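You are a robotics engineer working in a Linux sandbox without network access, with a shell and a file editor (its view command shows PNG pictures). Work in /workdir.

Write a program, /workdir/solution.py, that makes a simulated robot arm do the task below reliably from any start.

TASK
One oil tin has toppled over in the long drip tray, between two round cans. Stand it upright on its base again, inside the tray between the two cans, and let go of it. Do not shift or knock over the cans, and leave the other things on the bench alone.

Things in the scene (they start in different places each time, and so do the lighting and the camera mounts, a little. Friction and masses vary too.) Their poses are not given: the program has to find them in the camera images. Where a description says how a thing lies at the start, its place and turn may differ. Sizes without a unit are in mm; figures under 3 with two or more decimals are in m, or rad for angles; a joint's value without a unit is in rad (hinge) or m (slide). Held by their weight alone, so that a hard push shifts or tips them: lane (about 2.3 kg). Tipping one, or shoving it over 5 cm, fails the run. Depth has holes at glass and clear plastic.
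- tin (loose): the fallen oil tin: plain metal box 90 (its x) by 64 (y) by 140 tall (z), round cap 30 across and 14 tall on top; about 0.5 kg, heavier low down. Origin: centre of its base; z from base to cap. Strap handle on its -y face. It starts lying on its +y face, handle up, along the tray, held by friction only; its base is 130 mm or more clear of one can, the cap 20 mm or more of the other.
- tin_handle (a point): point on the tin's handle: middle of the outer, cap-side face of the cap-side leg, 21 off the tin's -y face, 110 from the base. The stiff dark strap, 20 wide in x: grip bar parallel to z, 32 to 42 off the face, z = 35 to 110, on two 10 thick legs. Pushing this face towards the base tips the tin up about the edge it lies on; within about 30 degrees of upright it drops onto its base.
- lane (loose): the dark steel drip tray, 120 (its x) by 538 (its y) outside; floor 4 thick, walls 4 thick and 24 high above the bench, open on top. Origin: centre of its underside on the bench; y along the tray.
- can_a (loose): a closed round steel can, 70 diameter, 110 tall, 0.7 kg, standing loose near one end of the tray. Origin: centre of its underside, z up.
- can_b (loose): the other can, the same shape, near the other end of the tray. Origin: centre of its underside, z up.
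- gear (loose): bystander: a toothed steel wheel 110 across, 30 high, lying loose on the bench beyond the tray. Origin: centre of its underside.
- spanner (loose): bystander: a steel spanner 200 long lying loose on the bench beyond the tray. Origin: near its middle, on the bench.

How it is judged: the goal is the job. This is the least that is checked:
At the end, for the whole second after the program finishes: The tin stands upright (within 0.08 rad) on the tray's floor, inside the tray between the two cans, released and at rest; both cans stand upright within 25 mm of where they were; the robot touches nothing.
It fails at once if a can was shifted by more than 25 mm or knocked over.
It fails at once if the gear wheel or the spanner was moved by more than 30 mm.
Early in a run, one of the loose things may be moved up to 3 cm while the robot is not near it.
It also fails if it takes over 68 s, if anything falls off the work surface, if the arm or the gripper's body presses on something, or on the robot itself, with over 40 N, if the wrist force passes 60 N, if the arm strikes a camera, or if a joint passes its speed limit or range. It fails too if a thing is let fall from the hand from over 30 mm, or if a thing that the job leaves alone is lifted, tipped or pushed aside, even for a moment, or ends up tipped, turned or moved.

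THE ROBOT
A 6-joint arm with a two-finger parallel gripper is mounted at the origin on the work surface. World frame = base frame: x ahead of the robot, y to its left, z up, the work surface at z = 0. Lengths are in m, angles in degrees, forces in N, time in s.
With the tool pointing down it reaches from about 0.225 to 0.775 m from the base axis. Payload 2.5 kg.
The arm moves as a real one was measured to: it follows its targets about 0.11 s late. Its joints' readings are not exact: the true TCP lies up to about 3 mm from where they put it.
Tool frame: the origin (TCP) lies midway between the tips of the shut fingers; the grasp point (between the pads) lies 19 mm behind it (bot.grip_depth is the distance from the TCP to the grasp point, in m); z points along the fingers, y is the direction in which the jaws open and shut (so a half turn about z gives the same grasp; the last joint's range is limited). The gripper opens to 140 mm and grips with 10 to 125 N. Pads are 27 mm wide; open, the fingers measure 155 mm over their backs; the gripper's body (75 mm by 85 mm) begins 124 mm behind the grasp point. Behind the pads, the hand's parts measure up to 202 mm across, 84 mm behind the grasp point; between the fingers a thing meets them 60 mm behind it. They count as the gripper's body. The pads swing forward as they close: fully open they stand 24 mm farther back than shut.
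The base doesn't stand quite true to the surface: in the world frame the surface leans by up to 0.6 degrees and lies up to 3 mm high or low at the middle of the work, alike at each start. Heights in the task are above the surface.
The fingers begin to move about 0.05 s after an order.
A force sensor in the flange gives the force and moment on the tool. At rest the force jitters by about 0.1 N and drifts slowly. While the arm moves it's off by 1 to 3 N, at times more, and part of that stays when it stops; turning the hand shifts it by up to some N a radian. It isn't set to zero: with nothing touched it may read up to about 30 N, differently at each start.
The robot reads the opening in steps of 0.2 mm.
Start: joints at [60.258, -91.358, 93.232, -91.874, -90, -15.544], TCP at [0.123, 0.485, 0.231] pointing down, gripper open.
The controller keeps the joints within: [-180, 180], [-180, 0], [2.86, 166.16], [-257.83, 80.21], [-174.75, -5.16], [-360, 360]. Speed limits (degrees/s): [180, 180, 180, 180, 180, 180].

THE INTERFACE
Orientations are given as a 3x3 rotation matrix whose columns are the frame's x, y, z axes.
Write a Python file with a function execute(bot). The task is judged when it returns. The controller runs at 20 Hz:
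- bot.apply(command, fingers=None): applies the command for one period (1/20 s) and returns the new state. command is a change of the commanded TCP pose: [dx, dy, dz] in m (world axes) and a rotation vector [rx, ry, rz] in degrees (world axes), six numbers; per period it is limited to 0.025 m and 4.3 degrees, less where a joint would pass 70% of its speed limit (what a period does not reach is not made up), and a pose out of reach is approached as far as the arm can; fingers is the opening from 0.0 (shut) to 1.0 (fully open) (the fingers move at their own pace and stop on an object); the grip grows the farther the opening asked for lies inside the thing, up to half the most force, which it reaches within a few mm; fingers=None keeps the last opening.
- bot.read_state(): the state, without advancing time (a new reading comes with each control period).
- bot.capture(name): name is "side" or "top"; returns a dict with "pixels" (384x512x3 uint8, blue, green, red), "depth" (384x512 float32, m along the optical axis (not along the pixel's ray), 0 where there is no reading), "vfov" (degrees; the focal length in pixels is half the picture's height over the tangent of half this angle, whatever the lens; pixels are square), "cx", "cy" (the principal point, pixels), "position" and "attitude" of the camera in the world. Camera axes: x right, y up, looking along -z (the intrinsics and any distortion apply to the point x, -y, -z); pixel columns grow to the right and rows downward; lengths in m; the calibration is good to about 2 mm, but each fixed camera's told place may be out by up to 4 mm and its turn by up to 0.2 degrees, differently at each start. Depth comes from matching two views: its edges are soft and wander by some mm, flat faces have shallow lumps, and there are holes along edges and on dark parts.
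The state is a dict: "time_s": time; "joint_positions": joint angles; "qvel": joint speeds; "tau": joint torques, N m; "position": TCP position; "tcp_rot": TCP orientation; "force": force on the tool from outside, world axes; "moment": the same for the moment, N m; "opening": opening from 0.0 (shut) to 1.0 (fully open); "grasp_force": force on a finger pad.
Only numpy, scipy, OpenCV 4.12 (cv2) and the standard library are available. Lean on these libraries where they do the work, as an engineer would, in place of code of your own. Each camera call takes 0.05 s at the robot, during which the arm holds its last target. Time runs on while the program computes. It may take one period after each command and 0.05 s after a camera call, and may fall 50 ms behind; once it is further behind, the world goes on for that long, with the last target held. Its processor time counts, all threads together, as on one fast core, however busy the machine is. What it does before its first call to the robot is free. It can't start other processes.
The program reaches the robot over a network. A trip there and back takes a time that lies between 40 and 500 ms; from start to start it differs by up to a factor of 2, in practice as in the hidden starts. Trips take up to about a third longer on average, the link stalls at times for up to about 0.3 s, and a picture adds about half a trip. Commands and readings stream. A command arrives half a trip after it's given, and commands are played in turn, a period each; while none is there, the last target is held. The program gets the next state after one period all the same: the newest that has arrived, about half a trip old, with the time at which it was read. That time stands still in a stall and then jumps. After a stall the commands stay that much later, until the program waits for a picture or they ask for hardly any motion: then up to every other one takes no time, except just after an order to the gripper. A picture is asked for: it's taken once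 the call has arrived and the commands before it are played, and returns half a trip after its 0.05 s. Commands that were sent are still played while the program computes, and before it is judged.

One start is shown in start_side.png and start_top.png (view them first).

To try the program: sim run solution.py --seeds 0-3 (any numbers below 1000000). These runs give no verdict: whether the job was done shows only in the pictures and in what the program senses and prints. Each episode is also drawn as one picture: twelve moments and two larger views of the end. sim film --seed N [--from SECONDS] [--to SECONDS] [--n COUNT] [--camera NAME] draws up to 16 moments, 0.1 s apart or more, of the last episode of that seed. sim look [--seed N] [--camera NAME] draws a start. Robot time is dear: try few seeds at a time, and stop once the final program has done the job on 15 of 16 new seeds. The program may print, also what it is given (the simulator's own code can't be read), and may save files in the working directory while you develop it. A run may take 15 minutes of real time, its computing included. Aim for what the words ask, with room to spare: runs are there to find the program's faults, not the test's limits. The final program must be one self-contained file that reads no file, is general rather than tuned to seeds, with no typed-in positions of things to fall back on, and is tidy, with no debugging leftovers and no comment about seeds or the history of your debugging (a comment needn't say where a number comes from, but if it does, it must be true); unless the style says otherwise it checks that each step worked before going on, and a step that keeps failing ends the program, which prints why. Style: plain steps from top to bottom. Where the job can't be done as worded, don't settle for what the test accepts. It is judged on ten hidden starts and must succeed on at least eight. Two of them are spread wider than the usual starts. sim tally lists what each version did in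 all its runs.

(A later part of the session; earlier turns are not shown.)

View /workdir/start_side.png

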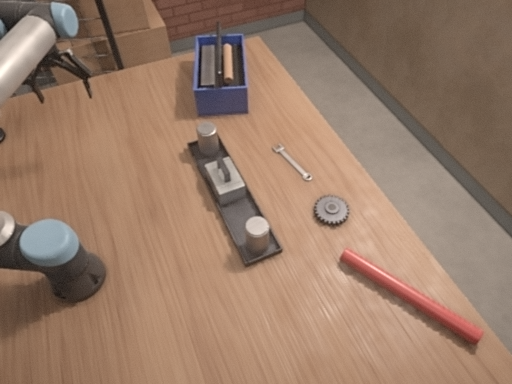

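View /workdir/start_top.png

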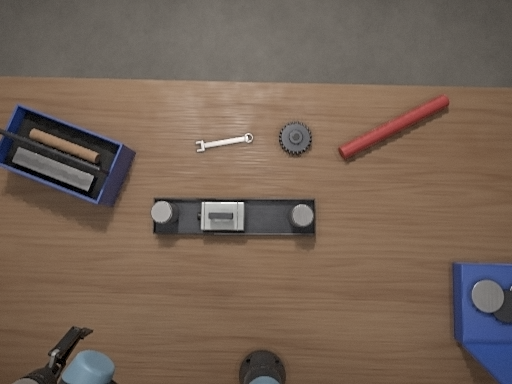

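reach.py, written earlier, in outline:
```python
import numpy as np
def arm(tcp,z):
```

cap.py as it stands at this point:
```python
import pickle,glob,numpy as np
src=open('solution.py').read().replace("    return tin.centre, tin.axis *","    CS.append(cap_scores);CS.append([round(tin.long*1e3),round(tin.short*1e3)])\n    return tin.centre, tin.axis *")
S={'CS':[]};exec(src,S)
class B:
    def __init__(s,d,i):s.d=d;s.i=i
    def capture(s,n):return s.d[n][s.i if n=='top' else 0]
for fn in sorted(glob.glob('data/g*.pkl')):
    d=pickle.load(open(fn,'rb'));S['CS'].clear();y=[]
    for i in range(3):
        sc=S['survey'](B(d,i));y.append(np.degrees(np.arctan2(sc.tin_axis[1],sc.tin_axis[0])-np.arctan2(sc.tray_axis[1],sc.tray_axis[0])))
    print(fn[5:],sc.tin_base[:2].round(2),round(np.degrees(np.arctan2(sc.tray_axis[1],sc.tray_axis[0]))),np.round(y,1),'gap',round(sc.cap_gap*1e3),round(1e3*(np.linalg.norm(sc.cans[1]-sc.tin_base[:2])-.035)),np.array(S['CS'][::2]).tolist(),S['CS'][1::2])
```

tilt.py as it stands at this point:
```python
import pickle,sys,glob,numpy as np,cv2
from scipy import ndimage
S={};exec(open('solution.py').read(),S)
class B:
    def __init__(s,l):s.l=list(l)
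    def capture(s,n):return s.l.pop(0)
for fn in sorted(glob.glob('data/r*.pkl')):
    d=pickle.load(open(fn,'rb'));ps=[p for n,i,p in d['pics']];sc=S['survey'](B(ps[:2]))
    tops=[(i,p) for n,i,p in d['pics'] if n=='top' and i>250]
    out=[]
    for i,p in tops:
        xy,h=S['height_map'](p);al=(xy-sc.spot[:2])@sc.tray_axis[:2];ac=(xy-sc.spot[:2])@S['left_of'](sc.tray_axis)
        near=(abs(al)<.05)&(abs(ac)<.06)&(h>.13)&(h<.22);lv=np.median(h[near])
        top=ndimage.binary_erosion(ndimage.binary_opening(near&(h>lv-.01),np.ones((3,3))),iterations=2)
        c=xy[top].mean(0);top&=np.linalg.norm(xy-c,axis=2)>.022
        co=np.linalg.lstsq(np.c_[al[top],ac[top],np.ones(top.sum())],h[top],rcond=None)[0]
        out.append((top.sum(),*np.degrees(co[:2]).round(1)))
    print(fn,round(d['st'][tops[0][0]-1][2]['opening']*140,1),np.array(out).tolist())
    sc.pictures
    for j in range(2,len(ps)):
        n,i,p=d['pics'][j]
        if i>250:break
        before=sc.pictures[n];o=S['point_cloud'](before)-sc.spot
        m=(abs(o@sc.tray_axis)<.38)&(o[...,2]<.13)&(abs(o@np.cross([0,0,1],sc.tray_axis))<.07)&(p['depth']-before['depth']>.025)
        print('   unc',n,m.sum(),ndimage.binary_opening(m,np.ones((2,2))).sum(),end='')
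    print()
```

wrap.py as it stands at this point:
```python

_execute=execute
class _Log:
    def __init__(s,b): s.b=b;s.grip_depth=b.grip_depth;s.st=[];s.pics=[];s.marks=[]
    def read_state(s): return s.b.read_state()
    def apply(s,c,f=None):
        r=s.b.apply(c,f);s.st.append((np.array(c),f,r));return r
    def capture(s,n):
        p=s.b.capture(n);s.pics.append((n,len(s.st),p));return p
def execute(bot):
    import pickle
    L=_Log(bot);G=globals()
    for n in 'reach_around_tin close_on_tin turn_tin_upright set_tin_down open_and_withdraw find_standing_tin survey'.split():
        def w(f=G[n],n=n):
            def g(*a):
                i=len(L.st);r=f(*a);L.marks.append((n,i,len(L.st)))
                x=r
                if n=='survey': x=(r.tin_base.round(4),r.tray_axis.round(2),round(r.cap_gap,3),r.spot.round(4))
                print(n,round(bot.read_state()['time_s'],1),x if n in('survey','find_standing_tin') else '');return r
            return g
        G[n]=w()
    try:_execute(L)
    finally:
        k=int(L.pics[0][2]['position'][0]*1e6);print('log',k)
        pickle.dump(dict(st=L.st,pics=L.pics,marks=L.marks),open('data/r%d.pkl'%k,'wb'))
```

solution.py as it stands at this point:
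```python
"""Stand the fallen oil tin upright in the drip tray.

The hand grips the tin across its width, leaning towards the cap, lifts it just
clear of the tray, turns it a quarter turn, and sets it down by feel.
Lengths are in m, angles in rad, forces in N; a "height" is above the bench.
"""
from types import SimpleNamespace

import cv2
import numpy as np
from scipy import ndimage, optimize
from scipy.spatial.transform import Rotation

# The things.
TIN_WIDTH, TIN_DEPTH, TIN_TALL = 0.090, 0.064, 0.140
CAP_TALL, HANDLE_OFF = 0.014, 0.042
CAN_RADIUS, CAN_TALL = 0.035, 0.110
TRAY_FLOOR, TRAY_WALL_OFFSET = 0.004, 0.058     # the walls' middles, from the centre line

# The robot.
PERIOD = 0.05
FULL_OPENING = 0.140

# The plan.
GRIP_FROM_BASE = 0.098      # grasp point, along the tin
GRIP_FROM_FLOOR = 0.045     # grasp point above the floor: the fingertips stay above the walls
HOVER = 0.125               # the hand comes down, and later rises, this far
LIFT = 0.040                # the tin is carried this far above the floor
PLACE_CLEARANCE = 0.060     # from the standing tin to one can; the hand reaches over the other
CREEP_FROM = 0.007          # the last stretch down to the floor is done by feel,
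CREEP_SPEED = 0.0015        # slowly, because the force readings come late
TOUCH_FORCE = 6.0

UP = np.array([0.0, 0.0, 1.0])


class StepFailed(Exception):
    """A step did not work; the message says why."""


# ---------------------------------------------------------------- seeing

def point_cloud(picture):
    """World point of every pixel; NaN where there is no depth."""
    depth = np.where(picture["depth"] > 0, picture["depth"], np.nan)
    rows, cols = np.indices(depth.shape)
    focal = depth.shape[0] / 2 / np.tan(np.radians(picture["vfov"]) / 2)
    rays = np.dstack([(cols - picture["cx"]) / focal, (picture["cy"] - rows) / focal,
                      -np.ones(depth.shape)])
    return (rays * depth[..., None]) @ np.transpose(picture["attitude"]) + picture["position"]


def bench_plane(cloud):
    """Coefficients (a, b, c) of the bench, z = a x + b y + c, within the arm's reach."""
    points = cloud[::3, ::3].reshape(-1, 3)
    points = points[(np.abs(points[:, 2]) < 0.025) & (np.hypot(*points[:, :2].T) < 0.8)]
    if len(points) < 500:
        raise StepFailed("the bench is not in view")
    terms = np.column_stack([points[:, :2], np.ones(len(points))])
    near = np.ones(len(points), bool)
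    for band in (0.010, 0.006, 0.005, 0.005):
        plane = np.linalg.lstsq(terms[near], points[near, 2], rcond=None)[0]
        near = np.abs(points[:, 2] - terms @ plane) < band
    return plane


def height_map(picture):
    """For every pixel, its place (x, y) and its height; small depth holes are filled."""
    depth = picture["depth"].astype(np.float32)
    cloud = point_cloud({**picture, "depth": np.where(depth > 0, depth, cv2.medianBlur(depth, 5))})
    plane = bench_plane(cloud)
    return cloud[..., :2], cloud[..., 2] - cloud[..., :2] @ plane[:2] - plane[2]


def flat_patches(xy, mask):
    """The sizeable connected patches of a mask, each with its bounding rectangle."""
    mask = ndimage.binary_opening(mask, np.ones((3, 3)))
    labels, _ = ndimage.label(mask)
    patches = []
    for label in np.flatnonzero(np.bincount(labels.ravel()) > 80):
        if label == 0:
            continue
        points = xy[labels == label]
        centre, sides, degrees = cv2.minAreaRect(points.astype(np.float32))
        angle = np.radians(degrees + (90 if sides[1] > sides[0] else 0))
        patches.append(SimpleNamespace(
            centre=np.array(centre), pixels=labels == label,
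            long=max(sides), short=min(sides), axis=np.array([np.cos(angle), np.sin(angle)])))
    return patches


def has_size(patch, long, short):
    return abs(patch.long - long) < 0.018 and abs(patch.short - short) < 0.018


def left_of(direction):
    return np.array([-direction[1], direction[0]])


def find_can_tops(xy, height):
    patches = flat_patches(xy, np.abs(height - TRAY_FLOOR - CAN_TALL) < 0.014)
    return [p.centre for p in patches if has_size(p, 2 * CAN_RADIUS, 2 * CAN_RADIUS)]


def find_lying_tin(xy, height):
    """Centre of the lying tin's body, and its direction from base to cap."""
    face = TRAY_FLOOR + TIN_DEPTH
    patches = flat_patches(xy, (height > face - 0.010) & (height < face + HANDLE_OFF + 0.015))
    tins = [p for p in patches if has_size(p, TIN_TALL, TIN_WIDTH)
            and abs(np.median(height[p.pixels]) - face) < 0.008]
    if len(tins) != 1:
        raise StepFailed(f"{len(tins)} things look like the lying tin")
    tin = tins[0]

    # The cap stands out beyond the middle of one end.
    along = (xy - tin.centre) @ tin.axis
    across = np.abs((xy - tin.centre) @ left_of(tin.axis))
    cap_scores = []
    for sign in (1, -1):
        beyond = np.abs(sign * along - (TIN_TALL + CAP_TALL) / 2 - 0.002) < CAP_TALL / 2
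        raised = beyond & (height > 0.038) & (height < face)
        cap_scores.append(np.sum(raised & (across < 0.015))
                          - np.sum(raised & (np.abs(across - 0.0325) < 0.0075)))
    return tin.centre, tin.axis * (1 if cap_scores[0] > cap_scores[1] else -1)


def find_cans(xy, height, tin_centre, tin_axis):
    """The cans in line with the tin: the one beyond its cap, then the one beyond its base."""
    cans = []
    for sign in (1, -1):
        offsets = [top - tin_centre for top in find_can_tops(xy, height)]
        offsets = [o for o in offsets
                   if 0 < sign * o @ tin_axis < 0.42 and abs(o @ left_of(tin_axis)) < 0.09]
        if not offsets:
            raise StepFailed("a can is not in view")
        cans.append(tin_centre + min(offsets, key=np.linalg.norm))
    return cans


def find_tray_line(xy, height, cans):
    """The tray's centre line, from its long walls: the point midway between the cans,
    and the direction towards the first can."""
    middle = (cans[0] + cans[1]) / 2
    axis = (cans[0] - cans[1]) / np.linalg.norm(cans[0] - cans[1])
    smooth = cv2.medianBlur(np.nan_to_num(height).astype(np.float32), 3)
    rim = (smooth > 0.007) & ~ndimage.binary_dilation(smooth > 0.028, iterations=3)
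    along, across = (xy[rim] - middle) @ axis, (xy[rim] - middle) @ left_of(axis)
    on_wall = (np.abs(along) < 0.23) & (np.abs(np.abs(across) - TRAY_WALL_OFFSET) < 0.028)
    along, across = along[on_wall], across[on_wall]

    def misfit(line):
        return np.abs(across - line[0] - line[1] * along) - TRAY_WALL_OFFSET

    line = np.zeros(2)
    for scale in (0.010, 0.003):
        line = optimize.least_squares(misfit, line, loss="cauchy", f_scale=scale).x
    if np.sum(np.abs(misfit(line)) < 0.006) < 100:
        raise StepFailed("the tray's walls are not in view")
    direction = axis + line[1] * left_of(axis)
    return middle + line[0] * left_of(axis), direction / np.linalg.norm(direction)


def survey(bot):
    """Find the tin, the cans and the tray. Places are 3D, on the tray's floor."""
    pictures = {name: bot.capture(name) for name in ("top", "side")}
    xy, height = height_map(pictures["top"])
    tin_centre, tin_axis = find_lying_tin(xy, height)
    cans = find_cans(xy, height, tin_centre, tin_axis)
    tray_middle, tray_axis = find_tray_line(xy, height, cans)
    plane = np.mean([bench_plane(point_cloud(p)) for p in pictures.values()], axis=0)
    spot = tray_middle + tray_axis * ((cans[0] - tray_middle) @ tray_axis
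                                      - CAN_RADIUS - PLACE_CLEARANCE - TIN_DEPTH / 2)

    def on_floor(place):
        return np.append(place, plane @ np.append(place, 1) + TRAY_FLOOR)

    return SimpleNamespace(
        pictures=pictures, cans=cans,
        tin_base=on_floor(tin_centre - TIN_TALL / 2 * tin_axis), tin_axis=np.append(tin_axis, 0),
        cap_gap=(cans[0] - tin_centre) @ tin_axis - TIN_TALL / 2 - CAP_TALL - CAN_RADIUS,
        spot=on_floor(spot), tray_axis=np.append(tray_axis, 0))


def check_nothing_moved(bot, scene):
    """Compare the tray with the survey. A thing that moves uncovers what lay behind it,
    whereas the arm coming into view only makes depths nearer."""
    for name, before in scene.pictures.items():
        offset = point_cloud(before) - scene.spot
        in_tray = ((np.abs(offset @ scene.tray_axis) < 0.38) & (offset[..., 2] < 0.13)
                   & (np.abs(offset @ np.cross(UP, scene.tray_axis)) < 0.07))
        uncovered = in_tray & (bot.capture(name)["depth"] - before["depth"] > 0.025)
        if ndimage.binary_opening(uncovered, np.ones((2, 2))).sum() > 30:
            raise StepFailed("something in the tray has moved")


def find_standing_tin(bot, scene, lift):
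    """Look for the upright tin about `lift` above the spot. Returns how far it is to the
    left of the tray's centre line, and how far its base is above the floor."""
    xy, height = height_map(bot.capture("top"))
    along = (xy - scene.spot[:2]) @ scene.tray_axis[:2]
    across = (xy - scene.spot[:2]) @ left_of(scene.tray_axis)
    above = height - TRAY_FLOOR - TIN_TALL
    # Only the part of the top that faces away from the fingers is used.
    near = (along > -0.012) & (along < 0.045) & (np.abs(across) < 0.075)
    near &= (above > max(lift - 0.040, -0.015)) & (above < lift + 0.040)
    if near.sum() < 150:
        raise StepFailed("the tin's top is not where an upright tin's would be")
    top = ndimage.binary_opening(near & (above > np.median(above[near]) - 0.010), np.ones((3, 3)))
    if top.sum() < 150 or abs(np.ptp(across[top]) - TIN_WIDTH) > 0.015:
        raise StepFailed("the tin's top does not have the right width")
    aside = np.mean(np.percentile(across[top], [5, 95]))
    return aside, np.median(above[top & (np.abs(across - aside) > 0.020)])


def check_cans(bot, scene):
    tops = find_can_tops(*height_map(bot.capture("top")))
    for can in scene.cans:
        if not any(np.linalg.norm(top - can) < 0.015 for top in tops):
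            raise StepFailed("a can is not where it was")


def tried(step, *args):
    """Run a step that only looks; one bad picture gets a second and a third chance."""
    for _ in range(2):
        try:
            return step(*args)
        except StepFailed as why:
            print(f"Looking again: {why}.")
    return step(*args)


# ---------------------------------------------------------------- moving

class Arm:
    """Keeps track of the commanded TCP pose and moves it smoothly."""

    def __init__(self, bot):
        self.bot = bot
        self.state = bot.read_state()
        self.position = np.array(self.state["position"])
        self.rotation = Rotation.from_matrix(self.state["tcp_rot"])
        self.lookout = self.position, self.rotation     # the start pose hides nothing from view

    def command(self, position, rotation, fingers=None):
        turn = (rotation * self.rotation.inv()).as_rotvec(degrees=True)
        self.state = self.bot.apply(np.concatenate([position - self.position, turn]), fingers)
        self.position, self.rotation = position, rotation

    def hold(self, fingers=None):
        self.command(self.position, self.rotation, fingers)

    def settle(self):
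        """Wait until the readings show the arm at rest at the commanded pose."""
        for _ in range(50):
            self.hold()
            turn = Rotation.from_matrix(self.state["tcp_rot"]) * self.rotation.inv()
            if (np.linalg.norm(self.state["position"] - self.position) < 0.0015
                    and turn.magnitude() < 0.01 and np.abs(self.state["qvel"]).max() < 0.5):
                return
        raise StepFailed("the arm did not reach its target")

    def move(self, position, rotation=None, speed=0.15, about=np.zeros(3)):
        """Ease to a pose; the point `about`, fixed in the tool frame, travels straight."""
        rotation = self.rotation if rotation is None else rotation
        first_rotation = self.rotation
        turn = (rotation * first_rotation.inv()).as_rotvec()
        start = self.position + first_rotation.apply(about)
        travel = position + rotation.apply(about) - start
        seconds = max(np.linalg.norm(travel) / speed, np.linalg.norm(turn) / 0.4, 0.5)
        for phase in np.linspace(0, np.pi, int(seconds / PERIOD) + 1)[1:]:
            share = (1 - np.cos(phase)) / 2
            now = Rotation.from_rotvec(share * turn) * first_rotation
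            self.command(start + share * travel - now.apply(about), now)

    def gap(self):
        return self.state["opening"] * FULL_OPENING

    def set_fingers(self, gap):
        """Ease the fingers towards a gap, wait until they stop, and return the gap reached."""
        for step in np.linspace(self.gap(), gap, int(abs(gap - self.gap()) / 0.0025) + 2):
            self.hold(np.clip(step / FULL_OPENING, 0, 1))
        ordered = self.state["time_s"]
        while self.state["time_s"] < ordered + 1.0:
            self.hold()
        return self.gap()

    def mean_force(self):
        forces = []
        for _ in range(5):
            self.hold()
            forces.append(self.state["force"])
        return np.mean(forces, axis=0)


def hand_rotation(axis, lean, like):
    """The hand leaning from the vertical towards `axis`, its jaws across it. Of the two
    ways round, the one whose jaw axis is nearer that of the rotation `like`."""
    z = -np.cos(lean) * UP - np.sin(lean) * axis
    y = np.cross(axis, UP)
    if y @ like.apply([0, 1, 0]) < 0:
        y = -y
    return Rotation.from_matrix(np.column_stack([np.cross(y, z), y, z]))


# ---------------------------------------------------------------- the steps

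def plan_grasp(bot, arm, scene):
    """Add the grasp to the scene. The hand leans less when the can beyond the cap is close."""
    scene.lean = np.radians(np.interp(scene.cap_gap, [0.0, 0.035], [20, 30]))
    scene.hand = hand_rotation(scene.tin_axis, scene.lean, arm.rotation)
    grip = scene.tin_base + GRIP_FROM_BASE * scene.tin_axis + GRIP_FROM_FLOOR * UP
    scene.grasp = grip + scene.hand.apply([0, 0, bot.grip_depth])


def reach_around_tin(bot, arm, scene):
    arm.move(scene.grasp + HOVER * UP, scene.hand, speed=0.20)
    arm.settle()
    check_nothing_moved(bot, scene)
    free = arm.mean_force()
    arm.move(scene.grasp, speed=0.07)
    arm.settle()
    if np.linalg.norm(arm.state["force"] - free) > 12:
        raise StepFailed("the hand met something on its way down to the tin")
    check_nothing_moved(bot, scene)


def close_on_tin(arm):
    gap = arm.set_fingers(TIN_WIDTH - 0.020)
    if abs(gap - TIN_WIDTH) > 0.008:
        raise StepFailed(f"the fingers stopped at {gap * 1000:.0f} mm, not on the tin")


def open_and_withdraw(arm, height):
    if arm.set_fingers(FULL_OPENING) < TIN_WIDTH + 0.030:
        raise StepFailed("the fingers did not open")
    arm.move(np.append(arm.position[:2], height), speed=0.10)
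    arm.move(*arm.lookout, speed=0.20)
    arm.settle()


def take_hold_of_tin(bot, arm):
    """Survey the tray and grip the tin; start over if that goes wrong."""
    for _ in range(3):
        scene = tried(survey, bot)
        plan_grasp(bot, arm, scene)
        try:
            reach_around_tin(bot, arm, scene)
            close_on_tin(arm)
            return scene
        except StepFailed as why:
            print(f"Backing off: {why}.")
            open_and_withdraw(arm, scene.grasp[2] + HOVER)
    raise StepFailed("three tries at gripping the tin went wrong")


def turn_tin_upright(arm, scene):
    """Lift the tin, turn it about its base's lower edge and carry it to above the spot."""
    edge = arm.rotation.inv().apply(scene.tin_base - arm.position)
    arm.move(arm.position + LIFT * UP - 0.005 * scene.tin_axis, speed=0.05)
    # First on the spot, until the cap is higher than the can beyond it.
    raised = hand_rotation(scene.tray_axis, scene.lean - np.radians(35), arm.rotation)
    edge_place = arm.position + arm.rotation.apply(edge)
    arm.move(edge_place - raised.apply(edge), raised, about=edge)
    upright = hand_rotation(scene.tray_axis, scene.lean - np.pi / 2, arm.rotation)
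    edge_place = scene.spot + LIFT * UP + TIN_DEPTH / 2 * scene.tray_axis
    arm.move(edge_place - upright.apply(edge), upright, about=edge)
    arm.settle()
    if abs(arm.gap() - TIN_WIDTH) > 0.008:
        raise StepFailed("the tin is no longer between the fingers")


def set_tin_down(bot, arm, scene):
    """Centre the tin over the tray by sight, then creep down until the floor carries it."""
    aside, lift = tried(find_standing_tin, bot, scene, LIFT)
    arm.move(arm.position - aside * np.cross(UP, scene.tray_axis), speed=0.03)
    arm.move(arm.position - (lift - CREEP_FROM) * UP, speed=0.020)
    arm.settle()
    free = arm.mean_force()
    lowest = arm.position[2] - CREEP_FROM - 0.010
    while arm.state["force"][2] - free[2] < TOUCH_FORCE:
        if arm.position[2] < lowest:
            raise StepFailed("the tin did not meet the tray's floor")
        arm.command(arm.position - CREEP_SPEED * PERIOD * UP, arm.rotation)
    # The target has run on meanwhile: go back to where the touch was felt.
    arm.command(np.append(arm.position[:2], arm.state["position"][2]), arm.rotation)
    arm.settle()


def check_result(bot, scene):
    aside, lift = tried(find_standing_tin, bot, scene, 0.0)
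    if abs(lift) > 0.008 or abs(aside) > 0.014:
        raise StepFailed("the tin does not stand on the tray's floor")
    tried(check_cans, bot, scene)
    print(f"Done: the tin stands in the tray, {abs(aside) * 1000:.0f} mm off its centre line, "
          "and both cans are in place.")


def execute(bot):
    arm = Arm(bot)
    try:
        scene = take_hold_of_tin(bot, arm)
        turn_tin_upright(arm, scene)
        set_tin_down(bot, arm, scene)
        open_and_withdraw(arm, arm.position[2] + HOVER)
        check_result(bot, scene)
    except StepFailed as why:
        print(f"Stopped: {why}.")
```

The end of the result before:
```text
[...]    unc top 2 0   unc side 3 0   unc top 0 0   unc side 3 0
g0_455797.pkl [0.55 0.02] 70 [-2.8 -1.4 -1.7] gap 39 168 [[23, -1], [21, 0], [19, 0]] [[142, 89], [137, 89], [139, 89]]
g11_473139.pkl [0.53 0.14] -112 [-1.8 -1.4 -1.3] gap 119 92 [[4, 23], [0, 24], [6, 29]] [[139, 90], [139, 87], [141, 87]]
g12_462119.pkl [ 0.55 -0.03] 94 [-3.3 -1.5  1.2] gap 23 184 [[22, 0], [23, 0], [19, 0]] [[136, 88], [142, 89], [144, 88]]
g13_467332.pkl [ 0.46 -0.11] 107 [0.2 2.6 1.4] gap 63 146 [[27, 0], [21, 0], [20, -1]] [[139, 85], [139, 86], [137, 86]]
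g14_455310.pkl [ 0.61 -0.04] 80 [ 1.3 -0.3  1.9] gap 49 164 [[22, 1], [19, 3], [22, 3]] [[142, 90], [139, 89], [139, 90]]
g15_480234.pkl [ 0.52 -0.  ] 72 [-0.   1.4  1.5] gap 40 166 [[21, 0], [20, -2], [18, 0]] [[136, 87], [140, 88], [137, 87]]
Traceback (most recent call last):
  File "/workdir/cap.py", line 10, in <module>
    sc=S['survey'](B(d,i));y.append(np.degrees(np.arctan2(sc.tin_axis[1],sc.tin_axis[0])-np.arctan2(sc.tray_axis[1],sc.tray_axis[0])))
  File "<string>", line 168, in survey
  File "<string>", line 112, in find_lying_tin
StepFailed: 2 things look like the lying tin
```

```bash
cd /workdir; python - <<'E'
import pickle,glob,numpy as np,cv2
S={};exec(open('solution.py').read(),S)
shown=0
for fn in sorted(glob.glob('data/g*.pkl')):
  d=pickle.load(open(fn,'rb'))
  for i in range(3):
    xy,h=S['height_map'](d['top'][i]);face=.068
    ps=S['flat_patches'](xy,(h>face-.01)&(h<face+.057))
    t=[(p.centre.round(2).tolist(),round(p.long,3),round(p.short,3),round(float(np.median(h[p.pixels])),3),int(p.pixels.sum()),int((h[p.pixels]>.1).sum())) for p in ps if abs(p.long-.14)<.04 and abs(p.short-.09)<.03]
    c=S['find_can_tops'](xy,h)
    if len(t)!=1 or len(c)!=2:
        print(fn,t,np.round(c,2).tolist())
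        if not shown and len(t)>1:
            shown=1;z=cv2.applyColorMap(np.clip(np.nan_to_num(h)/.2*255,0,255).astype(np.uint8),cv2.COLORMAP_TURBO);cv2.imwrite('v.png',np.hstack([d['top'][i]['pixels'],z]))
E
```

View /workdir/v.png

```text
data/g11_473139.pkl [([0.5, 0.08], 0.141, 0.087, 0.068, 1151, 132), ([0.15, -0.7], 0.17, 0.071, 0.074, 959, 220)] [[0.58, 0.26], [0.42, -0.14]]
data/g12_462119.pkl [([0.54, 0.04], 0.144, 0.088, 0.068, 1167, 137), ([0.15, -0.68], 0.131, 0.062, 0.073, 789, 164), ([0.03, 0.0], 0.126, 0.062, 0.08, 371, 97)] [[0.58, -0.25], [0.53, 0.18]]
data/g13_467332.pkl [([0.44, -0.04], 0.139, 0.085, 0.068, 1140, 129), ([0.04, 0.01], 0.125, 0.063, 0.08, 398, 99)] [[0.52, -0.28], [0.38, 0.13]]
data/g13_467332.pkl [([0.44, -0.04], 0.139, 0.086, 0.068, 1128, 134), ([0.03, 0.01], 0.126, 0.065, 0.081, 405, 111)] [[0.52, -0.28], [0.38, 0.13]]
data/g13_467332.pkl [([0.44, -0.04], 0.137, 0.086, 0.069, 1136, 130), ([0.03, 0.01], 0.125, 0.062, 0.081, 399, 109)] [[0.52, -0.28], [0.38, 0.13]]
data/g14_455310.pkl [([0.62, 0.03], 0.139, 0.09, 0.068, 1105, 137), ([0.13, -0.7], 0.158, 0.089, 0.076, 911, 231)] [[0.65, 0.19], [0.59, -0.24]]
data/g15_480234.pkl [([0.54, 0.07], 0.136, 0.087, 0.067, 1138, 128), ([0.12, -0.7], 0.161, 0.073, 0.082, 791, 228)] [[0.59, 0.22], [0.45, -0.19]]
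data/g16_450359.pkl [([0.56, 0.19], 0.135, 0.086, 0.069, 1147, 140), ([0.14, -0.68], 0.127, 0.102, 0.068, 893, 176)] [[0.57, -0.07], [0.55, 0.36]]
data/g16_450359.pkl [([0.56, 0.19], 0.137, 0.086, 0.069, 1146, 153), ([0.17, -0.67], 0.128, 0.108, 0.064, 1069, 161)] [[0.57, -0.07], [0.55, 0.36]]
data/g17_450804.pkl [([0.44, 0.05], 0.143, 0.09, 0.068, 1159, 122), ([0.03, -0.0], 0.123, 0.063, 0.082, 390, 113)] [[0.48, -0.18], [0.39, 0.24]]
data/g17_450804.pkl [([0.44, 0.05], 0.139, 0.09, 0.068, 1141, 124), ([0.03, -0.0], 0.129, 0.068, 0.081, 397, 111)] [[0.48, -0.18], [0.39, 0.23]]
data/g17_450804.pkl [([0.44, 0.05], 0.142, 0.087, 0.068, 1158, 132), ([0.03, -0.0], 0.127, 0.07, 0.083, 367, 104)] [[0.48, -0.18], [0.39, 0.24]]
data/g18_454360.pkl [([0.5, -0.13], 0.135, 0.086, 0.068, 1138, 136), ([0.13, -0.68], 0.126, 0.077, 0.076, 709, 162)] [[0.51, 0.04], [0.48, -0.39]]
data/g18_454360.pkl [([0.5, -0.13], 0.141, 0.087, 0.069, 1172, 128), ([0.16, -0.67], 0.127, 0.102, 0.065, 939, 159)] [[0.51, 0.04], [0.48, -0.39]]
data/g19_461775.pkl [([0.51, 0.08], 0.136, 0.089, 0.068, 1142, 128), ([0.15, -0.67], 0.121, 0.096, 0.065, 943, 176)] [[0.5, 0.23], [0.5, -0.2]]
data/g19_461775.pkl [([0.51, 0.08], 0.143, 0.089, 0.068, 1168, 122), ([0.16, -0.67], 0.129, 0.111, 0.064, 1023, 164)] [[0.5, -0.2], [0.5, 0.23]]
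data/g1_470109.pkl [([0.52, 0.08], 0.135, 0.084, 0.068, 1090, 125), ([0.03, 0.0], 0.127, 0.063, 0.081, 393, 116)] [[0.55, -0.19], [0.51, 0.25]]
data/g1_470109.pkl [([0.52, 0.08], 0.138, 0.092, 0.068, 1115, 127), ([0.04, 0.0], 0.126, 0.065, 0.08, 399, 107)] [[0.55, -0.19], [0.51, 0.25]]
data/g1_470109.pkl [([0.52, 0.08], 0.139, 0.087, 0.068, 1112, 127), ([0.03, -0.0], 0.126, 0.069, 0.081, 407, 114)] [[0.55, -0.19], [0.51, 0.25]]
data/g23_451877.pkl [([0.6, 0.12], 0.141, 0.087, 0.068, 1125, 142), ([0.03, 0.0], 0.124, 0.061, 0.082, 378, 104)] [[0.68, 0.27], [0.49, -0.12]]
data/g23_451877.pkl [([0.6, 0.12], 0.143, 0.088, 0.068, 1148, 143), ([0.04, 0.0], 0.124, 0.062, 0.081, 400, 107)] [[0.68, 0.27], [0.5, -0.12]]
data/g4_448415.pkl [([0.68, 0.07], 0.146, 0.089, 0.068, 1091, 127), ([0.14, -0.68], 0.139, 0.061, 0.086, 624, 191)] [[0.74, 0.23], [0.6, -0.18]]
```

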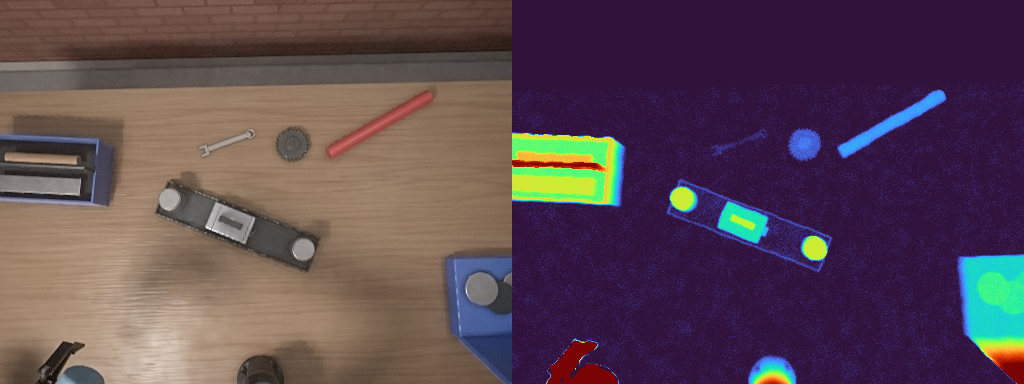

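```bash
cd /workdir; python - <<'E'
s=open('solution.py').read()
def rep(a,b):
    global s
    assert s.count(a)==1,a
    s=s.replace(a,b)
def between(a,b,new):
    global s
    i=s.index(a);j=s.index(b,i);s=s[:i]+new+s[j:]
rep("from types import","from itertools import combinations\nfrom types import")
rep("def point_cloud(picture):",'''def steady_picture(bot, name):
    """A picture whose depth is the median of three, which steadies its wandering edges."""
    pictures = [bot.capture(name) for _ in range(3)]
    return {**pictures[0], "depth": np.median([p["depth"] for p in pictures], axis=0)}


def point_cloud(picture):''')
between("def flat_patches","def has_size",'''def find_patches(xy, mask):
    """The sizeable connected patches of a mask, each with its centre, long axis and extent."""
    labels, _ = ndimage.label(ndimage.binary_opening(mask, np.ones((3, 3))))
    patches = []
    for label in 1 + np.flatnonzero(np.bincount(labels.ravel())[1:] > 80):
        points = xy[labels == label]
        centre, sides, _ = cv2.minAreaRect(points.astype(np.float32))
        patches.append(SimpleNamespace(
            centre=np.array(centre), axis=np.linalg.eigh(np.cov(points.T))[1][:, 1],
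            long=max(sides), short=min(sides)))
    return patches


''')
between("def find_can_tops","def find_tray_line",'''def find_can_tops(xy, height):
    patches = find_patches(xy, np.abs(height - TRAY_FLOOR - CAN_TALL) < 0.014)
    return [p.centre for p in patches if has_size(p, 2 * CAN_RADIUS, 2 * CAN_RADIUS)]


def find_tin_between_cans(xy, height):
    """The tin-sized patch that lies between two can tops, and those two cans."""
    face = TRAY_FLOOR + TIN_DEPTH
    patches = find_patches(xy, (height > face - 0.010) & (height < face + HANDLE_OFF + 0.015))
    for first, second in combinations(find_can_tops(xy, height), 2):
        span = np.linalg.norm(first - second)
        for tin in patches:
            detour = np.linalg.norm(tin.centre - first) + np.linalg.norm(tin.centre - second) - span
            if span < TRAY_LONG and detour < 0.020 and has_size(tin, TIN_TALL, TIN_WIDTH):
                return tin, [first, second]
    raise StepFailed("no tin is seen lying between two cans")


def find_cap_direction(xy, height, tin):
    """The tin's direction from base to cap. The cap stands out beyond the middle of its end."""
    along = (xy - tin.centre) @ tin.axis
    across = np.abs((xy - tin.centre) @ left_of(tin.axis))
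    middle, flanks = across < 0.015, np.abs(across - 0.0325) < 0.0075
    raised = (height > 0.038) & (height < TRAY_FLOOR + TIN_DEPTH)
    scores = []
    for sign in (1, -1):
        beyond = raised & (np.abs(sign * along - (TIN_TALL + CAP_TALL) / 2 - 0.002) < CAP_TALL / 2)
        scores.append(np.sum(beyond & middle) - np.sum(beyond & flanks))
    if abs(scores[0] - scores[1]) < 5:
        raise StepFailed("it is not clear which end of the tin has the cap")
    return tin.axis * np.sign(scores[0] - scores[1])


''')
rep("TRAY_FLOOR, TRAY_WALL_OFFSET = 0.004, 0.058     # the walls' middles, from the centre line","TRAY_LONG, TRAY_FLOOR = 0.538, 0.004\nTRAY_WALL_OFFSET = 0.058    # the middles of the long walls, from the centre line")
rep("""    pictures = {name: bot.capture(name) for name in ("top", "side")}
""","""    pictures = {"top": steady_picture(bot, "top"), "side": bot.capture("side")}
""")
rep("""    tin_centre, tin_axis = find_lying_tin(xy, height)
    cans = find_cans(xy, height, tin_centre, tin_axis)
""","""    tin, cans = find_tin_between_cans(xy, height)
    tin_axis = find_cap_direction(xy, height, tin)
    cans.sort(key=lambda can: -can @ tin_axis)      # the can beyond the cap comes first
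""")
s=s.replace("tin_centre","tin.centre")
between("def find_standing_tin","def check_cans",'''def find_standing_tin(bot, scene, lift):
    """Look for the top of the upright tin, about `lift` above the spot. Returns how far the
    top is to the left of the tray's centre line (aside), its slope up to the left (roll),
    and how far the tin's base is above the floor (lift)."""
    xy, height = height_map(steady_picture(bot, "top"))
    along = (xy - scene.spot[:2]) @ scene.tray_axis[:2]
    across = (xy - scene.spot[:2]) @ left_of(scene.tray_axis)
    above = height - TRAY_FLOOR - TIN_TALL
    near = (np.abs(along) < 0.045) & (np.abs(across) < 0.075)
    near &= (above > max(lift - 0.030, -0.015)) & (above < lift + 0.035)
    if near.sum() < 300:
        raise StepFailed("the tin's top is not where an upright tin's would be")
    top = ndimage.binary_opening(near & (above > np.median(above[near]) - 0.010), np.ones((3, 3)))

    # Its sides are measured away from the fingers, its slope away from its edges and the cap.
    front = across[top & (along > -0.012)]
    if len(front) < 150 or abs(np.ptp(front) - TIN_WIDTH) > 0.018:
        raise StepFailed("the tin's top does not have the right width")
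    aside = np.mean(np.percentile(front, [5, 95]))
    flat = ndimage.binary_erosion(top, iterations=2) & (np.abs(across - aside) > 0.020)
    if flat.sum() < 50:
        raise StepFailed("too little of the tin's top is in view")
    roll, level = np.polyfit(across[flat] - aside, above[flat], 1)
    return SimpleNamespace(aside=aside, roll=roll, lift=level)


''')
between("    def settle(self):","    def move(",'''    def has_arrived(self):
        turn = Rotation.from_matrix(self.state["tcp_rot"]) * self.rotation.inv()
        return (np.linalg.norm(self.state["position"] - self.position) < 0.0015
                and turn.magnitude() < 0.01 and np.abs(self.state["qvel"]).max() < 0.5)

    def settle(self):
        """Wait until the readings show the arm at rest at the commanded pose. If the
        controller has cut a move short, make up the rest."""
        for _ in range(3):
            for _ in range(40):
                self.hold()
                if self.has_arrived():
                    return
            target = self.position, self.rotation
            self.take_pose_from_readings()
            self.move(*target, speed=0.05)
        raise StepFailed("the arm did not reach its target")

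''')
rep("""        self.position = np.array(self.state["position"])
        self.rotation = Rotation.from_matrix(self.state["tcp_rot"])
        self.lookout = self.position, self.rotation     # the start pose hides nothing from view
""","""        self.take_pose_from_readings()
        self.lookout = self.position, self.rotation     # the start pose leaves the tray in view

    def take_pose_from_readings(self):
        self.position = np.array(self.state["position"])
        self.rotation = Rotation.from_matrix(self.state["tcp_rot"])
""")
rep("np.linalg.norm(turn) / 0.4","np.linalg.norm(turn) / TURN_SPEED")
rep("FULL_OPENING = 0.140\n","FULL_OPENING = 0.140\nTURN_SPEED = 0.3            # mean, in rad/s; some joints turn three times as fast as the hand\n")
between("def set_tin_down","    arm.move(arm.position - (lift",'''def line_tin_up(bot, arm, scene):
    """The pads can hold the tin a little askew: level it and centre it over the tray by sight.
    Returns the height of its base above the floor."""
    seen = tried(find_standing_tin, bot, scene, LIFT)
    left = np.cross(UP, scene.tray_axis)
    for _ in range(3):
        top = scene.spot + seen.aside * left + (seen.lift + TIN_TALL) * UP
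        levelling = Rotation.from_rotvec(-seen.roll * scene.tray_axis)
        arm.move(top - seen.aside * left + levelling.apply(arm.position - top),
                 levelling * arm.rotation, speed=0.02)
        arm.settle()
        seen = tried(find_standing_tin, bot, scene, LIFT)
        if abs(seen.aside + TIN_TALL * seen.roll) < 0.005 and abs(seen.roll) < 0.04:
            return seen.lift
    raise StepFailed("the tin could not be lined up with the tray")


def set_tin_down(arm, lift):
    """Lower the tin between the walls, then creep down until the floor carries it."""
''')
rep("""    aside, lift = tried(find_standing_tin, bot, scene, 0.0)
    if abs(lift) > 0.008 or abs(aside) > 0.014:
        raise StepFailed("the tin does not stand on the tray's floor")""","""    seen = tried(find_standing_tin, bot, scene, 0.0)
    if abs(seen.lift) > 0.008 or abs(seen.aside) > 0.014 or abs(seen.roll) > 0.08:
        raise StepFailed("the tin does not stand level on the tray's floor")""")
rep("""    print(f"Done: the tin stands in the tray, {abs(aside) * 1000:.0f} mm off its centre line, "
""","""    print(f"Done: the tin stands in the tray, {abs(seen.aside) * 1000:.0f} mm off its centre line, "
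""")
rep("        set_tin_down(bot, arm, scene)\n","        lift = line_tin_up(bot, arm, scene)\n        set_tin_down(arm, lift)\n")
open('solution.py','w').write(s)
E
cat > cap.py <<'E'
import pickle,glob,numpy as np
src=open('solution.py').read().replace("    if abs(scores[0]","    CS.append(scores);CS.append([round(tin.long*1e3),round(tin.short*1e3)])\n    if abs(scores[0]")
S={'CS':[]};exec(src,S)
class B:
    def __init__(s,d,i):s.d=d;s.i=list(i)
    def capture(s,n):return s.d[n][s.i.pop() if n=='top' else 0]
Y=[]
for fn in sorted(glob.glob('data/g*.pkl')):
    d=pickle.load(open(fn,'rb'));S['CS'].clear();y=[]
    for i in ([0]*3,[1]*3,[2]*3,[0,1,2]):
        sc=S['survey'](B(d,i));y.append(np.degrees(np.arctan2(sc.tin_axis[1],sc.tin_axis[0])-np.arctan2(sc.tray_axis[1],sc.tray_axis[0])))
    Y.append(np.var(y[:3],ddof=1))
    print(fn[5:],sc.tin_base[:2].round(2),round(np.degrees(np.arctan2(sc.tray_axis[1],sc.tray_axis[0]))),np.round(y,1),'gap',round(sc.cap_gap*1e3),round(1e3*(np.linalg.norm(sc.cans[1]-sc.tin_base[:2])-.035)),np.array(S['CS'][::2]).tolist(),S['CS'][-1],'lat',round(1e3*(sc.tin_base+.07*sc.tin_axis-sc.spot)@np.cross([0,0,1],sc.tray_axis)))
print(np.mean(Y)**.5)
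class C:
    def __init__(s,l):s.l=list(l)
    def capture(s,n):return s.l[0] if n=='top' else s.l[1]
for fn in sorted(glob.glob('data/r*.pkl')):
    d=pickle.load(open(fn,'rb'));ps=[p for n,i,p in d['pics']];sc=S['survey'](C(ps[:2]))
    tops=[p for n,i,p in d['pics'] if n=='top' and i>250]
    print([ (round(r.aside*1e3,1),round(np.degrees(r.roll),1),round(r.lift*1e3,1)) for r in [S['find_standing_tin'](C([p]),sc,.04*(k==0)) for k,p in enumerate(tops)]].__repr__().replace('np.float64',''))
E
python cap.py
python - <<'E'
import numpy as np,sys
sys.path.insert(0,'/workdir')
from reach import arm,UP
rng=np.random.default_rng(0)
for name,X,Y,A in(('usual',(.46,.67),.2,25),('wide',(.42,.70),.26,33)):
  for sg in(1,-1):
    R=[]
    for _ in range(3000):
        c=np.array([rng.uniform(*X),rng.uniform(-Y,Y),0]);az=np.radians(90+rng.uniform(-A,A));s=sg*np.array([np.cos(az),np.sin(az),0])
        if c[0]+.27*abs(s[0])>.79: continue
        gap=rng.uniform(.02,.065) if sg>0 else .12;l=np.radians(np.interp(gap,[0,.035],[20,30]))
        r=[]
        for g,le in((c+(.18-gap-.056)*s+.049*UP,l),(c+.075*s+.102*UP,l-np.pi/2)):
            z=-np.cos(le)*UP-np.sin(le)*s
            for h in(0,.04,.125):r.append(arm(g+.019*z+h*UP,z))
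        R.append(r)
    R=np.array(R);print(name,sg,'out of reach',(R[...,0]>.812).mean(0).round(3),'min dist',R[...,0].min().round(2),'min wrist z',R[...,1].min().round(3),'min sin q5',R[...,2].min().round(2))
E
```

```text
g0_455797.pkl [0.55 0.02] 70 [-3.4 -3.4 -2.2 -2.6] gap 39 169 [[23, -1], [21, 0], [19, 0], [22, 0]] [138, 89] lat -3
g11_473139.pkl [0.53 0.14] -112 [-0.7 -3.1 -1.9 -2.4] gap 119 95 [[4, 22], [1, 23], [6, 29], [5, 24]] [139, 87] lat 1
g12_462119.pkl [ 0.55 -0.04] 94 [-1.1 -0.1  2.9  1. ] gap 25 184 [[21, 0], [24, 0], [19, -1], [24, 0]] [136, 88] lat 1
g13_467332.pkl [ 0.46 -0.11] 107 [-0.4  2.2  0.8  0.9] gap 64 146 [[26, 0], [21, 0], [20, -1], [23, 0]] [138, 85] lat -3
g14_455310.pkl [ 0.61 -0.04] 80 [0.5 1.3 2.3 0.8] gap 50 162 [[22, 1], [18, 3], [21, 4], [22, 1]] [142, 90] lat -2
g15_480234.pkl [ 0.52 -0.  ] 72 [0.9 1.9 0.6 1.3] gap 40 166 [[21, 0], [19, 0], [18, 0], [22, 0]] [138, 87] lat 0
g16_450359.pkl [0.56 0.12] 90 [0.3 1.2 0.5 1. ] gap 56 153 [[19, 0], [16, 0], [19, 0], [18, 0]] [134, 86] lat 2
g17_450804.pkl [ 0.45 -0.02] 101 [-3.6 -4.8 -4.5 -4. ] gap 75 122 [[24, 0], [22, 2], [26, 0], [28, 0]] [143, 86] lat -1
g18_454360.pkl [ 0.49 -0.2 ] 88 [-3.1 -0.3 -1.7 -1.9] gap 57 157 [[25, -4], [21, 5], [29, -1], [26, 0]] [134, 86] lat -8
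g19_461775.pkl [0.51 0.01] 90 [0.5 1.5 1.  0.7] gap 32 177 [[24, 0], [18, 0], [23, 0], [26, 0]] [139, 88] lat 4
g1_470109.pkl [0.52 0.01] 94 [-0.9 -0.4 -1.6 -1.2] gap 50 165 [[20, 0], [23, 0], [24, 0], [19, 0]] [135, 87] lat 5
g20_462512.pkl [0.52 0.04] 82 [-0.4  0.  -0.3 -0.7] gap 52 143 [[20, 0], [19, 0], [21, 0], [21, 0]] [137, 86] lat 0
g21_472309.pkl [ 0.51 -0.08] 83 [0.2 1.6 1.  1.1] gap 57 144 [[24, -2], [22, -1], [24, -4], [25, 0]] [142, 88] lat 4
g22_485168.pkl [ 0.56 -0.2 ] 97 [0.6 1.2 0.5 1. ] gap 59 153 [[26, 2], [30, 1], [26, -2], [27, -2]] [139, 85] lat 0
g23_451877.pkl [0.57 0.05] 67 [-0.3  0.4  1.4  0.5] gap 47 158 [[18, -4], [19, -6], [16, -1], [19, -4]] [142, 87] lat 4
g24_456596.pkl [ 0.52 -0.13] 95 [-2.9 -2.2 -0.9 -1.3] gap 24 175 [[19, 0], [17, 0], [19, 0], [17, 0]] [133, 87] lat 1
g2_446272.pkl [0.55 0.18] 112 [-0.2 -1.1 -1.8 -0.7] gap 51 167 [[16, 0], [11, 0], [11, 0], [16, 0]] [139, 88] lat 2
g3_462133.pkl [ 0.59 -0.06] 67 [2.1 3.3 2.6 2.5] gap 26 170 [[26, 0], [24, 2], [24, -2], [25, 0]] [139, 90] lat -3
g4_448415.pkl [0.66 0.  ] 70 [1.8 2.2 1.3 2.7] gap 52 157 [[26, -3], [22, -4], [18, -4], [24, -7]] [144, 89] lat -4
g5_456977.pkl [0.54 0.05] 80 [-0.6 -1.8  0.2 -0.3] gap 54 150 [[22, -6], [21, -1], [18, -6], [22, -5]] [141, 86] lat 4
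0.9275650317954456
[((2.0), (0.2), (39.9)), ((2.0), (-1.0), (-0.7)), ((0.8), (-0.1), (-0.6))]
[((3.8), (-2.6), (36.9)), ((-7.3), (0.7), (-0.2)), ((-6.3), (0.7), (-0.7))]
[((-0.2), (-0.9), (39.3)), ((-0.9), (-0.5), (0.1)), ((-0.9), (-0.3), (-0.6))]
[((-1.3), (0.3), (35.3)), ((2.9), (-0.6), (-0.3))]
[((2.6), (0.3), (42.2)), ((0.1), (-0.1), (-1.2)), ((0.0), (-0.1), (-0.9))]
usual 1 out of reach [0.    0.    0.002 0.    0.    0.002] min dist 0.28 min wrist z 0.214 min sin q5 0.44
usual -1 out of reach [0. 0. 0. 0. 0. 0.] min dist 0.29 min wrist z 0.188 min sin q5 0.5
wide 1 out of reach [0.002 0.004 0.014 0.002 0.005 0.016] min dist 0.2 min wrist z 0.183 min sin q5 0.43
wide -1 out of reach [0.    0.    0.    0.001 0.001 0.008] min dist 0.23 min wrist z 0.18 min sin q5 0.5
```

```bash
cd /workdir; cp solution.py keep.py; for t in 0.030 0.022; do sed -i "s/raised = (height > [0-9.]*)/raised = (height > $t)/" solution.py; echo $t; python cap.py | grep -o '^g[0-9]*\|\[\[.*\]\]' | paste - - ; done; cp keep.py solution.py
```

```text
0.030
g0	[[24, -1], [24, -1], [23, 0], [25, 0]]
g11	[[3, 24], [1, 25], [5, 31], [5, 27]]
g12	[[22, 0], [27, 0], [22, -3], [28, -1]]
g13	[[31, 2], [25, 0], [27, -2], [31, 0]]
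g14	[[24, 1], [24, 3], [24, 4], [26, 1]]
g15	[[26, 0], [24, 0], [23, 0], [26, 0]]
g16	[[26, 0], [22, 0], [22, 0], [25, 0]]
g17	[[26, 0], [24, -1], [27, 0], [27, 0]]
g18	[[29, -2], [23, 5], [34, -2], [31, 1]]
g19	[[29, 0], [25, 0], [27, 1], [31, 0]]
g1	[[24, -2], [29, 0], [31, 0], [26, -2]]
g20	[[25, 0], [25, 0], [23, 0], [25, 0]]
g21	[[29, -1], [27, -2], [30, -5], [32, -1]]
g22	[[31, 3], [38, 1], [31, -1], [35, -2]]
g23	[[21, -5], [21, -8], [18, -2], [21, -5]]
g24	[[28, 0], [27, 0], [25, -3], [26, 0]]
g2	[[18, 0], [17, 0], [11, 0], [17, 0]]
g3	[[29, -2], [24, 2], [28, -2], [29, -2]]
g4	[[26, -4], [23, -5], [21, -5], [24, -7]]
g5	[[22, -6], [24, -1], [21, -4], [22, -4]]
0.022
g0	[[23, -2], [25, -2], [25, -1], [25, -1]]
g11	[[4, 28], [6, 29], [4, 34], [6, 31]]
g12	[[24, 0], [30, 1], [23, 0], [28, 3]]
g13	[[32, 2], [31, 1], [31, -1], [34, 1]]
g14	[[24, 1], [26, 2], [24, 4], [26, 1]]
g15	[[31, 1], [23, 0], [25, -1], [26, 0]]
g16	[[27, 0], [20, 0], [21, -1], [24, 0]]
g17	[[24, 1], [29, 0], [27, 1], [25, 1]]
g18	[[30, 0], [28, -1], [35, -7], [33, 2]]
g19	[[31, 0], [29, -7], [27, 1], [33, -1]]
g1	[[29, -3], [28, 0], [35, -1], [30, -3]]
g20	[[26, 0], [28, 1], [25, 0], [28, 0]]
g21	[[31, -7], [32, -5], [35, 0], [33, -5]]
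g22	[[34, 0], [41, -2], [35, 0], [38, -3]]
g23	[[21, -7], [20, -9], [19, -2], [22, -8]]
g24	[[31, 1], [30, 1], [32, -3], [29, 1]]
g2	[[17, 0], [15, 0], [14, 0], [17, 0]]
g3	[[29, -1], [26, 2], [26, 2], [28, 0]]
g4	[[25, -4], [21, -7], [20, -7], [23, -8]]
g5	[[20, -8], [25, 0], [18, -2], [18, -3]]
```

```bash
cd /workdir; python - <<'E'
s=open('solution.py').read()
def rep(a,b):
    global s
    assert s.count(a)==1,a
    s=s.replace(a,b)
rep("raised = (height > 0.038)","raised = (height > 0.028)")
rep("""    arm.move(scene.grasp + HOVER * UP, scene.hand, speed=0.20)
""","""    steeper = hand_rotation(scene.tin_axis, scene.lean - 0.15, scene.hand)      # saves reach
    arm.move(scene.grasp + HOVER * UP, steeper, speed=0.20)
""")
rep("arm.move(scene.grasp, speed=0.07)","arm.move(scene.grasp, scene.hand, speed=0.07)")
open('solution.py','w').write(s)
w=open('wrap.py').read()
w=w.replace("turn_tin_upright set_tin_down","turn_tin_upright line_tin_up set_tin_down").replace("                print(n,","                if n=='find_standing_tin': x='aside %.1f roll %.1f lift %.1f'%(r.aside*1e3,np.degrees(r.roll),r.lift*1e3)\n                print(n,")
open('wrap.py','w').write(w)
open('wrap_fake.py','w').write(w.replace("p=s.b.capture(n);","p=s.b.capture(n)\n        if len(s.pics)<3:p=dict(p,depth=np.roll(p['depth'],4,1))\n        "))
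E
cat solution.py wrap_fake.py > devf.py; sim run devf.py --seeds 131; cat solution.py wrap.py > dev.py; sim run dev.py --seeds 116,120,112
```

```text
seed 131: ran (51.41 s)
  peaks (forces smoothed over 0.04 s; joint_speed as a share of its limit): {'wrist_N': 10.04, 'joint_speed': 0.3}
  printed:
    survey 1.8 (array([ 0.5583,  0.069 , -0.0013]), array([0.29, 0.96, 0.  ]), np.float64(0.025), array([ 0.5933,  0.149 , -0.0011]))
    Backing off: something in the tray has moved.
    open_and_withdraw 10.6 
    survey 12.6 (array([ 0.5582,  0.0814, -0.0011]), array([0.3 , 0.96, 0.  ]), np.float64(0.025), array([ 0.5931,  0.1613, -0.0008]))
    reach_around_tin 20.4 
    close_on_tin 22.8 
    turn_tin_upright 29.4 
    find_standing_tin 30.8 aside 2.8 roll -3.0 lift 36.8
    find_standing_tin 33.2 aside 1.8 roll 0.1 lift 36.9
    line_tin_up 33.2 
    set_tin_down 40.7 
    open_and_withdraw 48.2 
    find_standing_tin 49.5 aside 1.1 roll 1.0 lift 0.1
    Done: the tin stands in the tray, 1 mm off its centre line, and both cans are in place.
    log 450504
seed 131 drawn, picture: /workdir/pics/film_26_131.png
1 run
seed 116: ran (41.14 s)
  peaks (forces smoothed over 0.04 s; joint_speed as a share of its limit): {'wrist_N': 13.03, 'joint_speed': 0.33}
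  printed:
    survey 1.9 (array([0.5625, 0.0972, 0.0014]), array([-0.37,  0.93,  0.  ]), np.float64(0.049), array([0.5223, 0.2002, 0.0019]))
    reach_around_tin 9.5 
    close_on_tin 11.9 
    turn_tin_upright 18.4 
    find_standing_tin 19.9 aside 1.6 roll 0.1 lift 35.4
    find_standing_tin 22.1 aside -0.1 roll -0.0 lift 35.8
    line_tin_up 22.1 
    set_tin_down 29.4 
    open_and_withdraw 37.6 
    find_standing_tin 39.2 aside -0.5 roll 0.8 lift -0.3
    Done: the tin stands in the tray, 1 mm off its centre line, and both cans are in place.
    log 484738
seed 120: ran (39.26 s)
  peaks (forces smoothed over 0.04 s; joint_speed as a share of its limit): {'wrist_N': 13.62, 'joint_speed': 0.48}
  printed:
    survey 1.3 (array([ 5.911e-01, -1.889e-01, -2.000e-04]), array([-0.13,  0.99,  0.  ]), np.float64(0.043), array([ 5.782e-01, -8.420e-02, -1.000e-04]))
    reach_around_tin 9.5 
    close_on_tin 11.9 
    turn_tin_upright 18.4 
    find_standing_tin 19.5 aside 2.2 roll 0.2 lift 38.7
    find_standing_tin 21.2 aside -0.5 roll -0.3 lift 38.8
    line_tin_up 21.2 
    set_tin_down 28.8 
    open_and_withdraw 36.4 
    find_standing_tin 37.5 aside -2.0 roll 0.9 lift -0.9
    Done: the tin stands in the tray, 2 mm off its centre line, and both cans are in place.
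    log 468266
seed 112: ran (41.06 s)
  peaks (forces smoothed over 0.04 s; joint_speed as a share of its limit): {'wrist_N': 10.49, 'joint_speed': 0.31}
  printed:
    survey 1.8 (array([0.5728, 0.0546, 0.0024]), array([0.4 , 0.92, 0.  ]), np.float64(0.047), array([0.6187, 0.1531, 0.0028]))
    reach_around_tin 9.9 
    close_on_tin 12.3 
    turn_tin_upright 18.9 
    find_standing_tin 20.4 aside 2.6 roll -0.8 lift 33.7
    find_standing_tin 22.8 aside 0.7 roll 0.6 lift 33.7
    line_tin_up 22.8 
    set_tin_down 30.1 
    open_and_withdraw 37.6 
    find_standing_tin 39.1 aside 3.3 roll -1.2 lift -1.3
    Done: the tin stands in the tray, 3 mm off its centre line, and both cans are in place.
    log 451877
seed 112 drawn, picture: /workdir/pics/film_29_112.png
seed 116 drawn, picture: /workdir/pics/film_29_116.png
seed 120 drawn, picture: /workdir/pics/film_29_120.png
3 run
```

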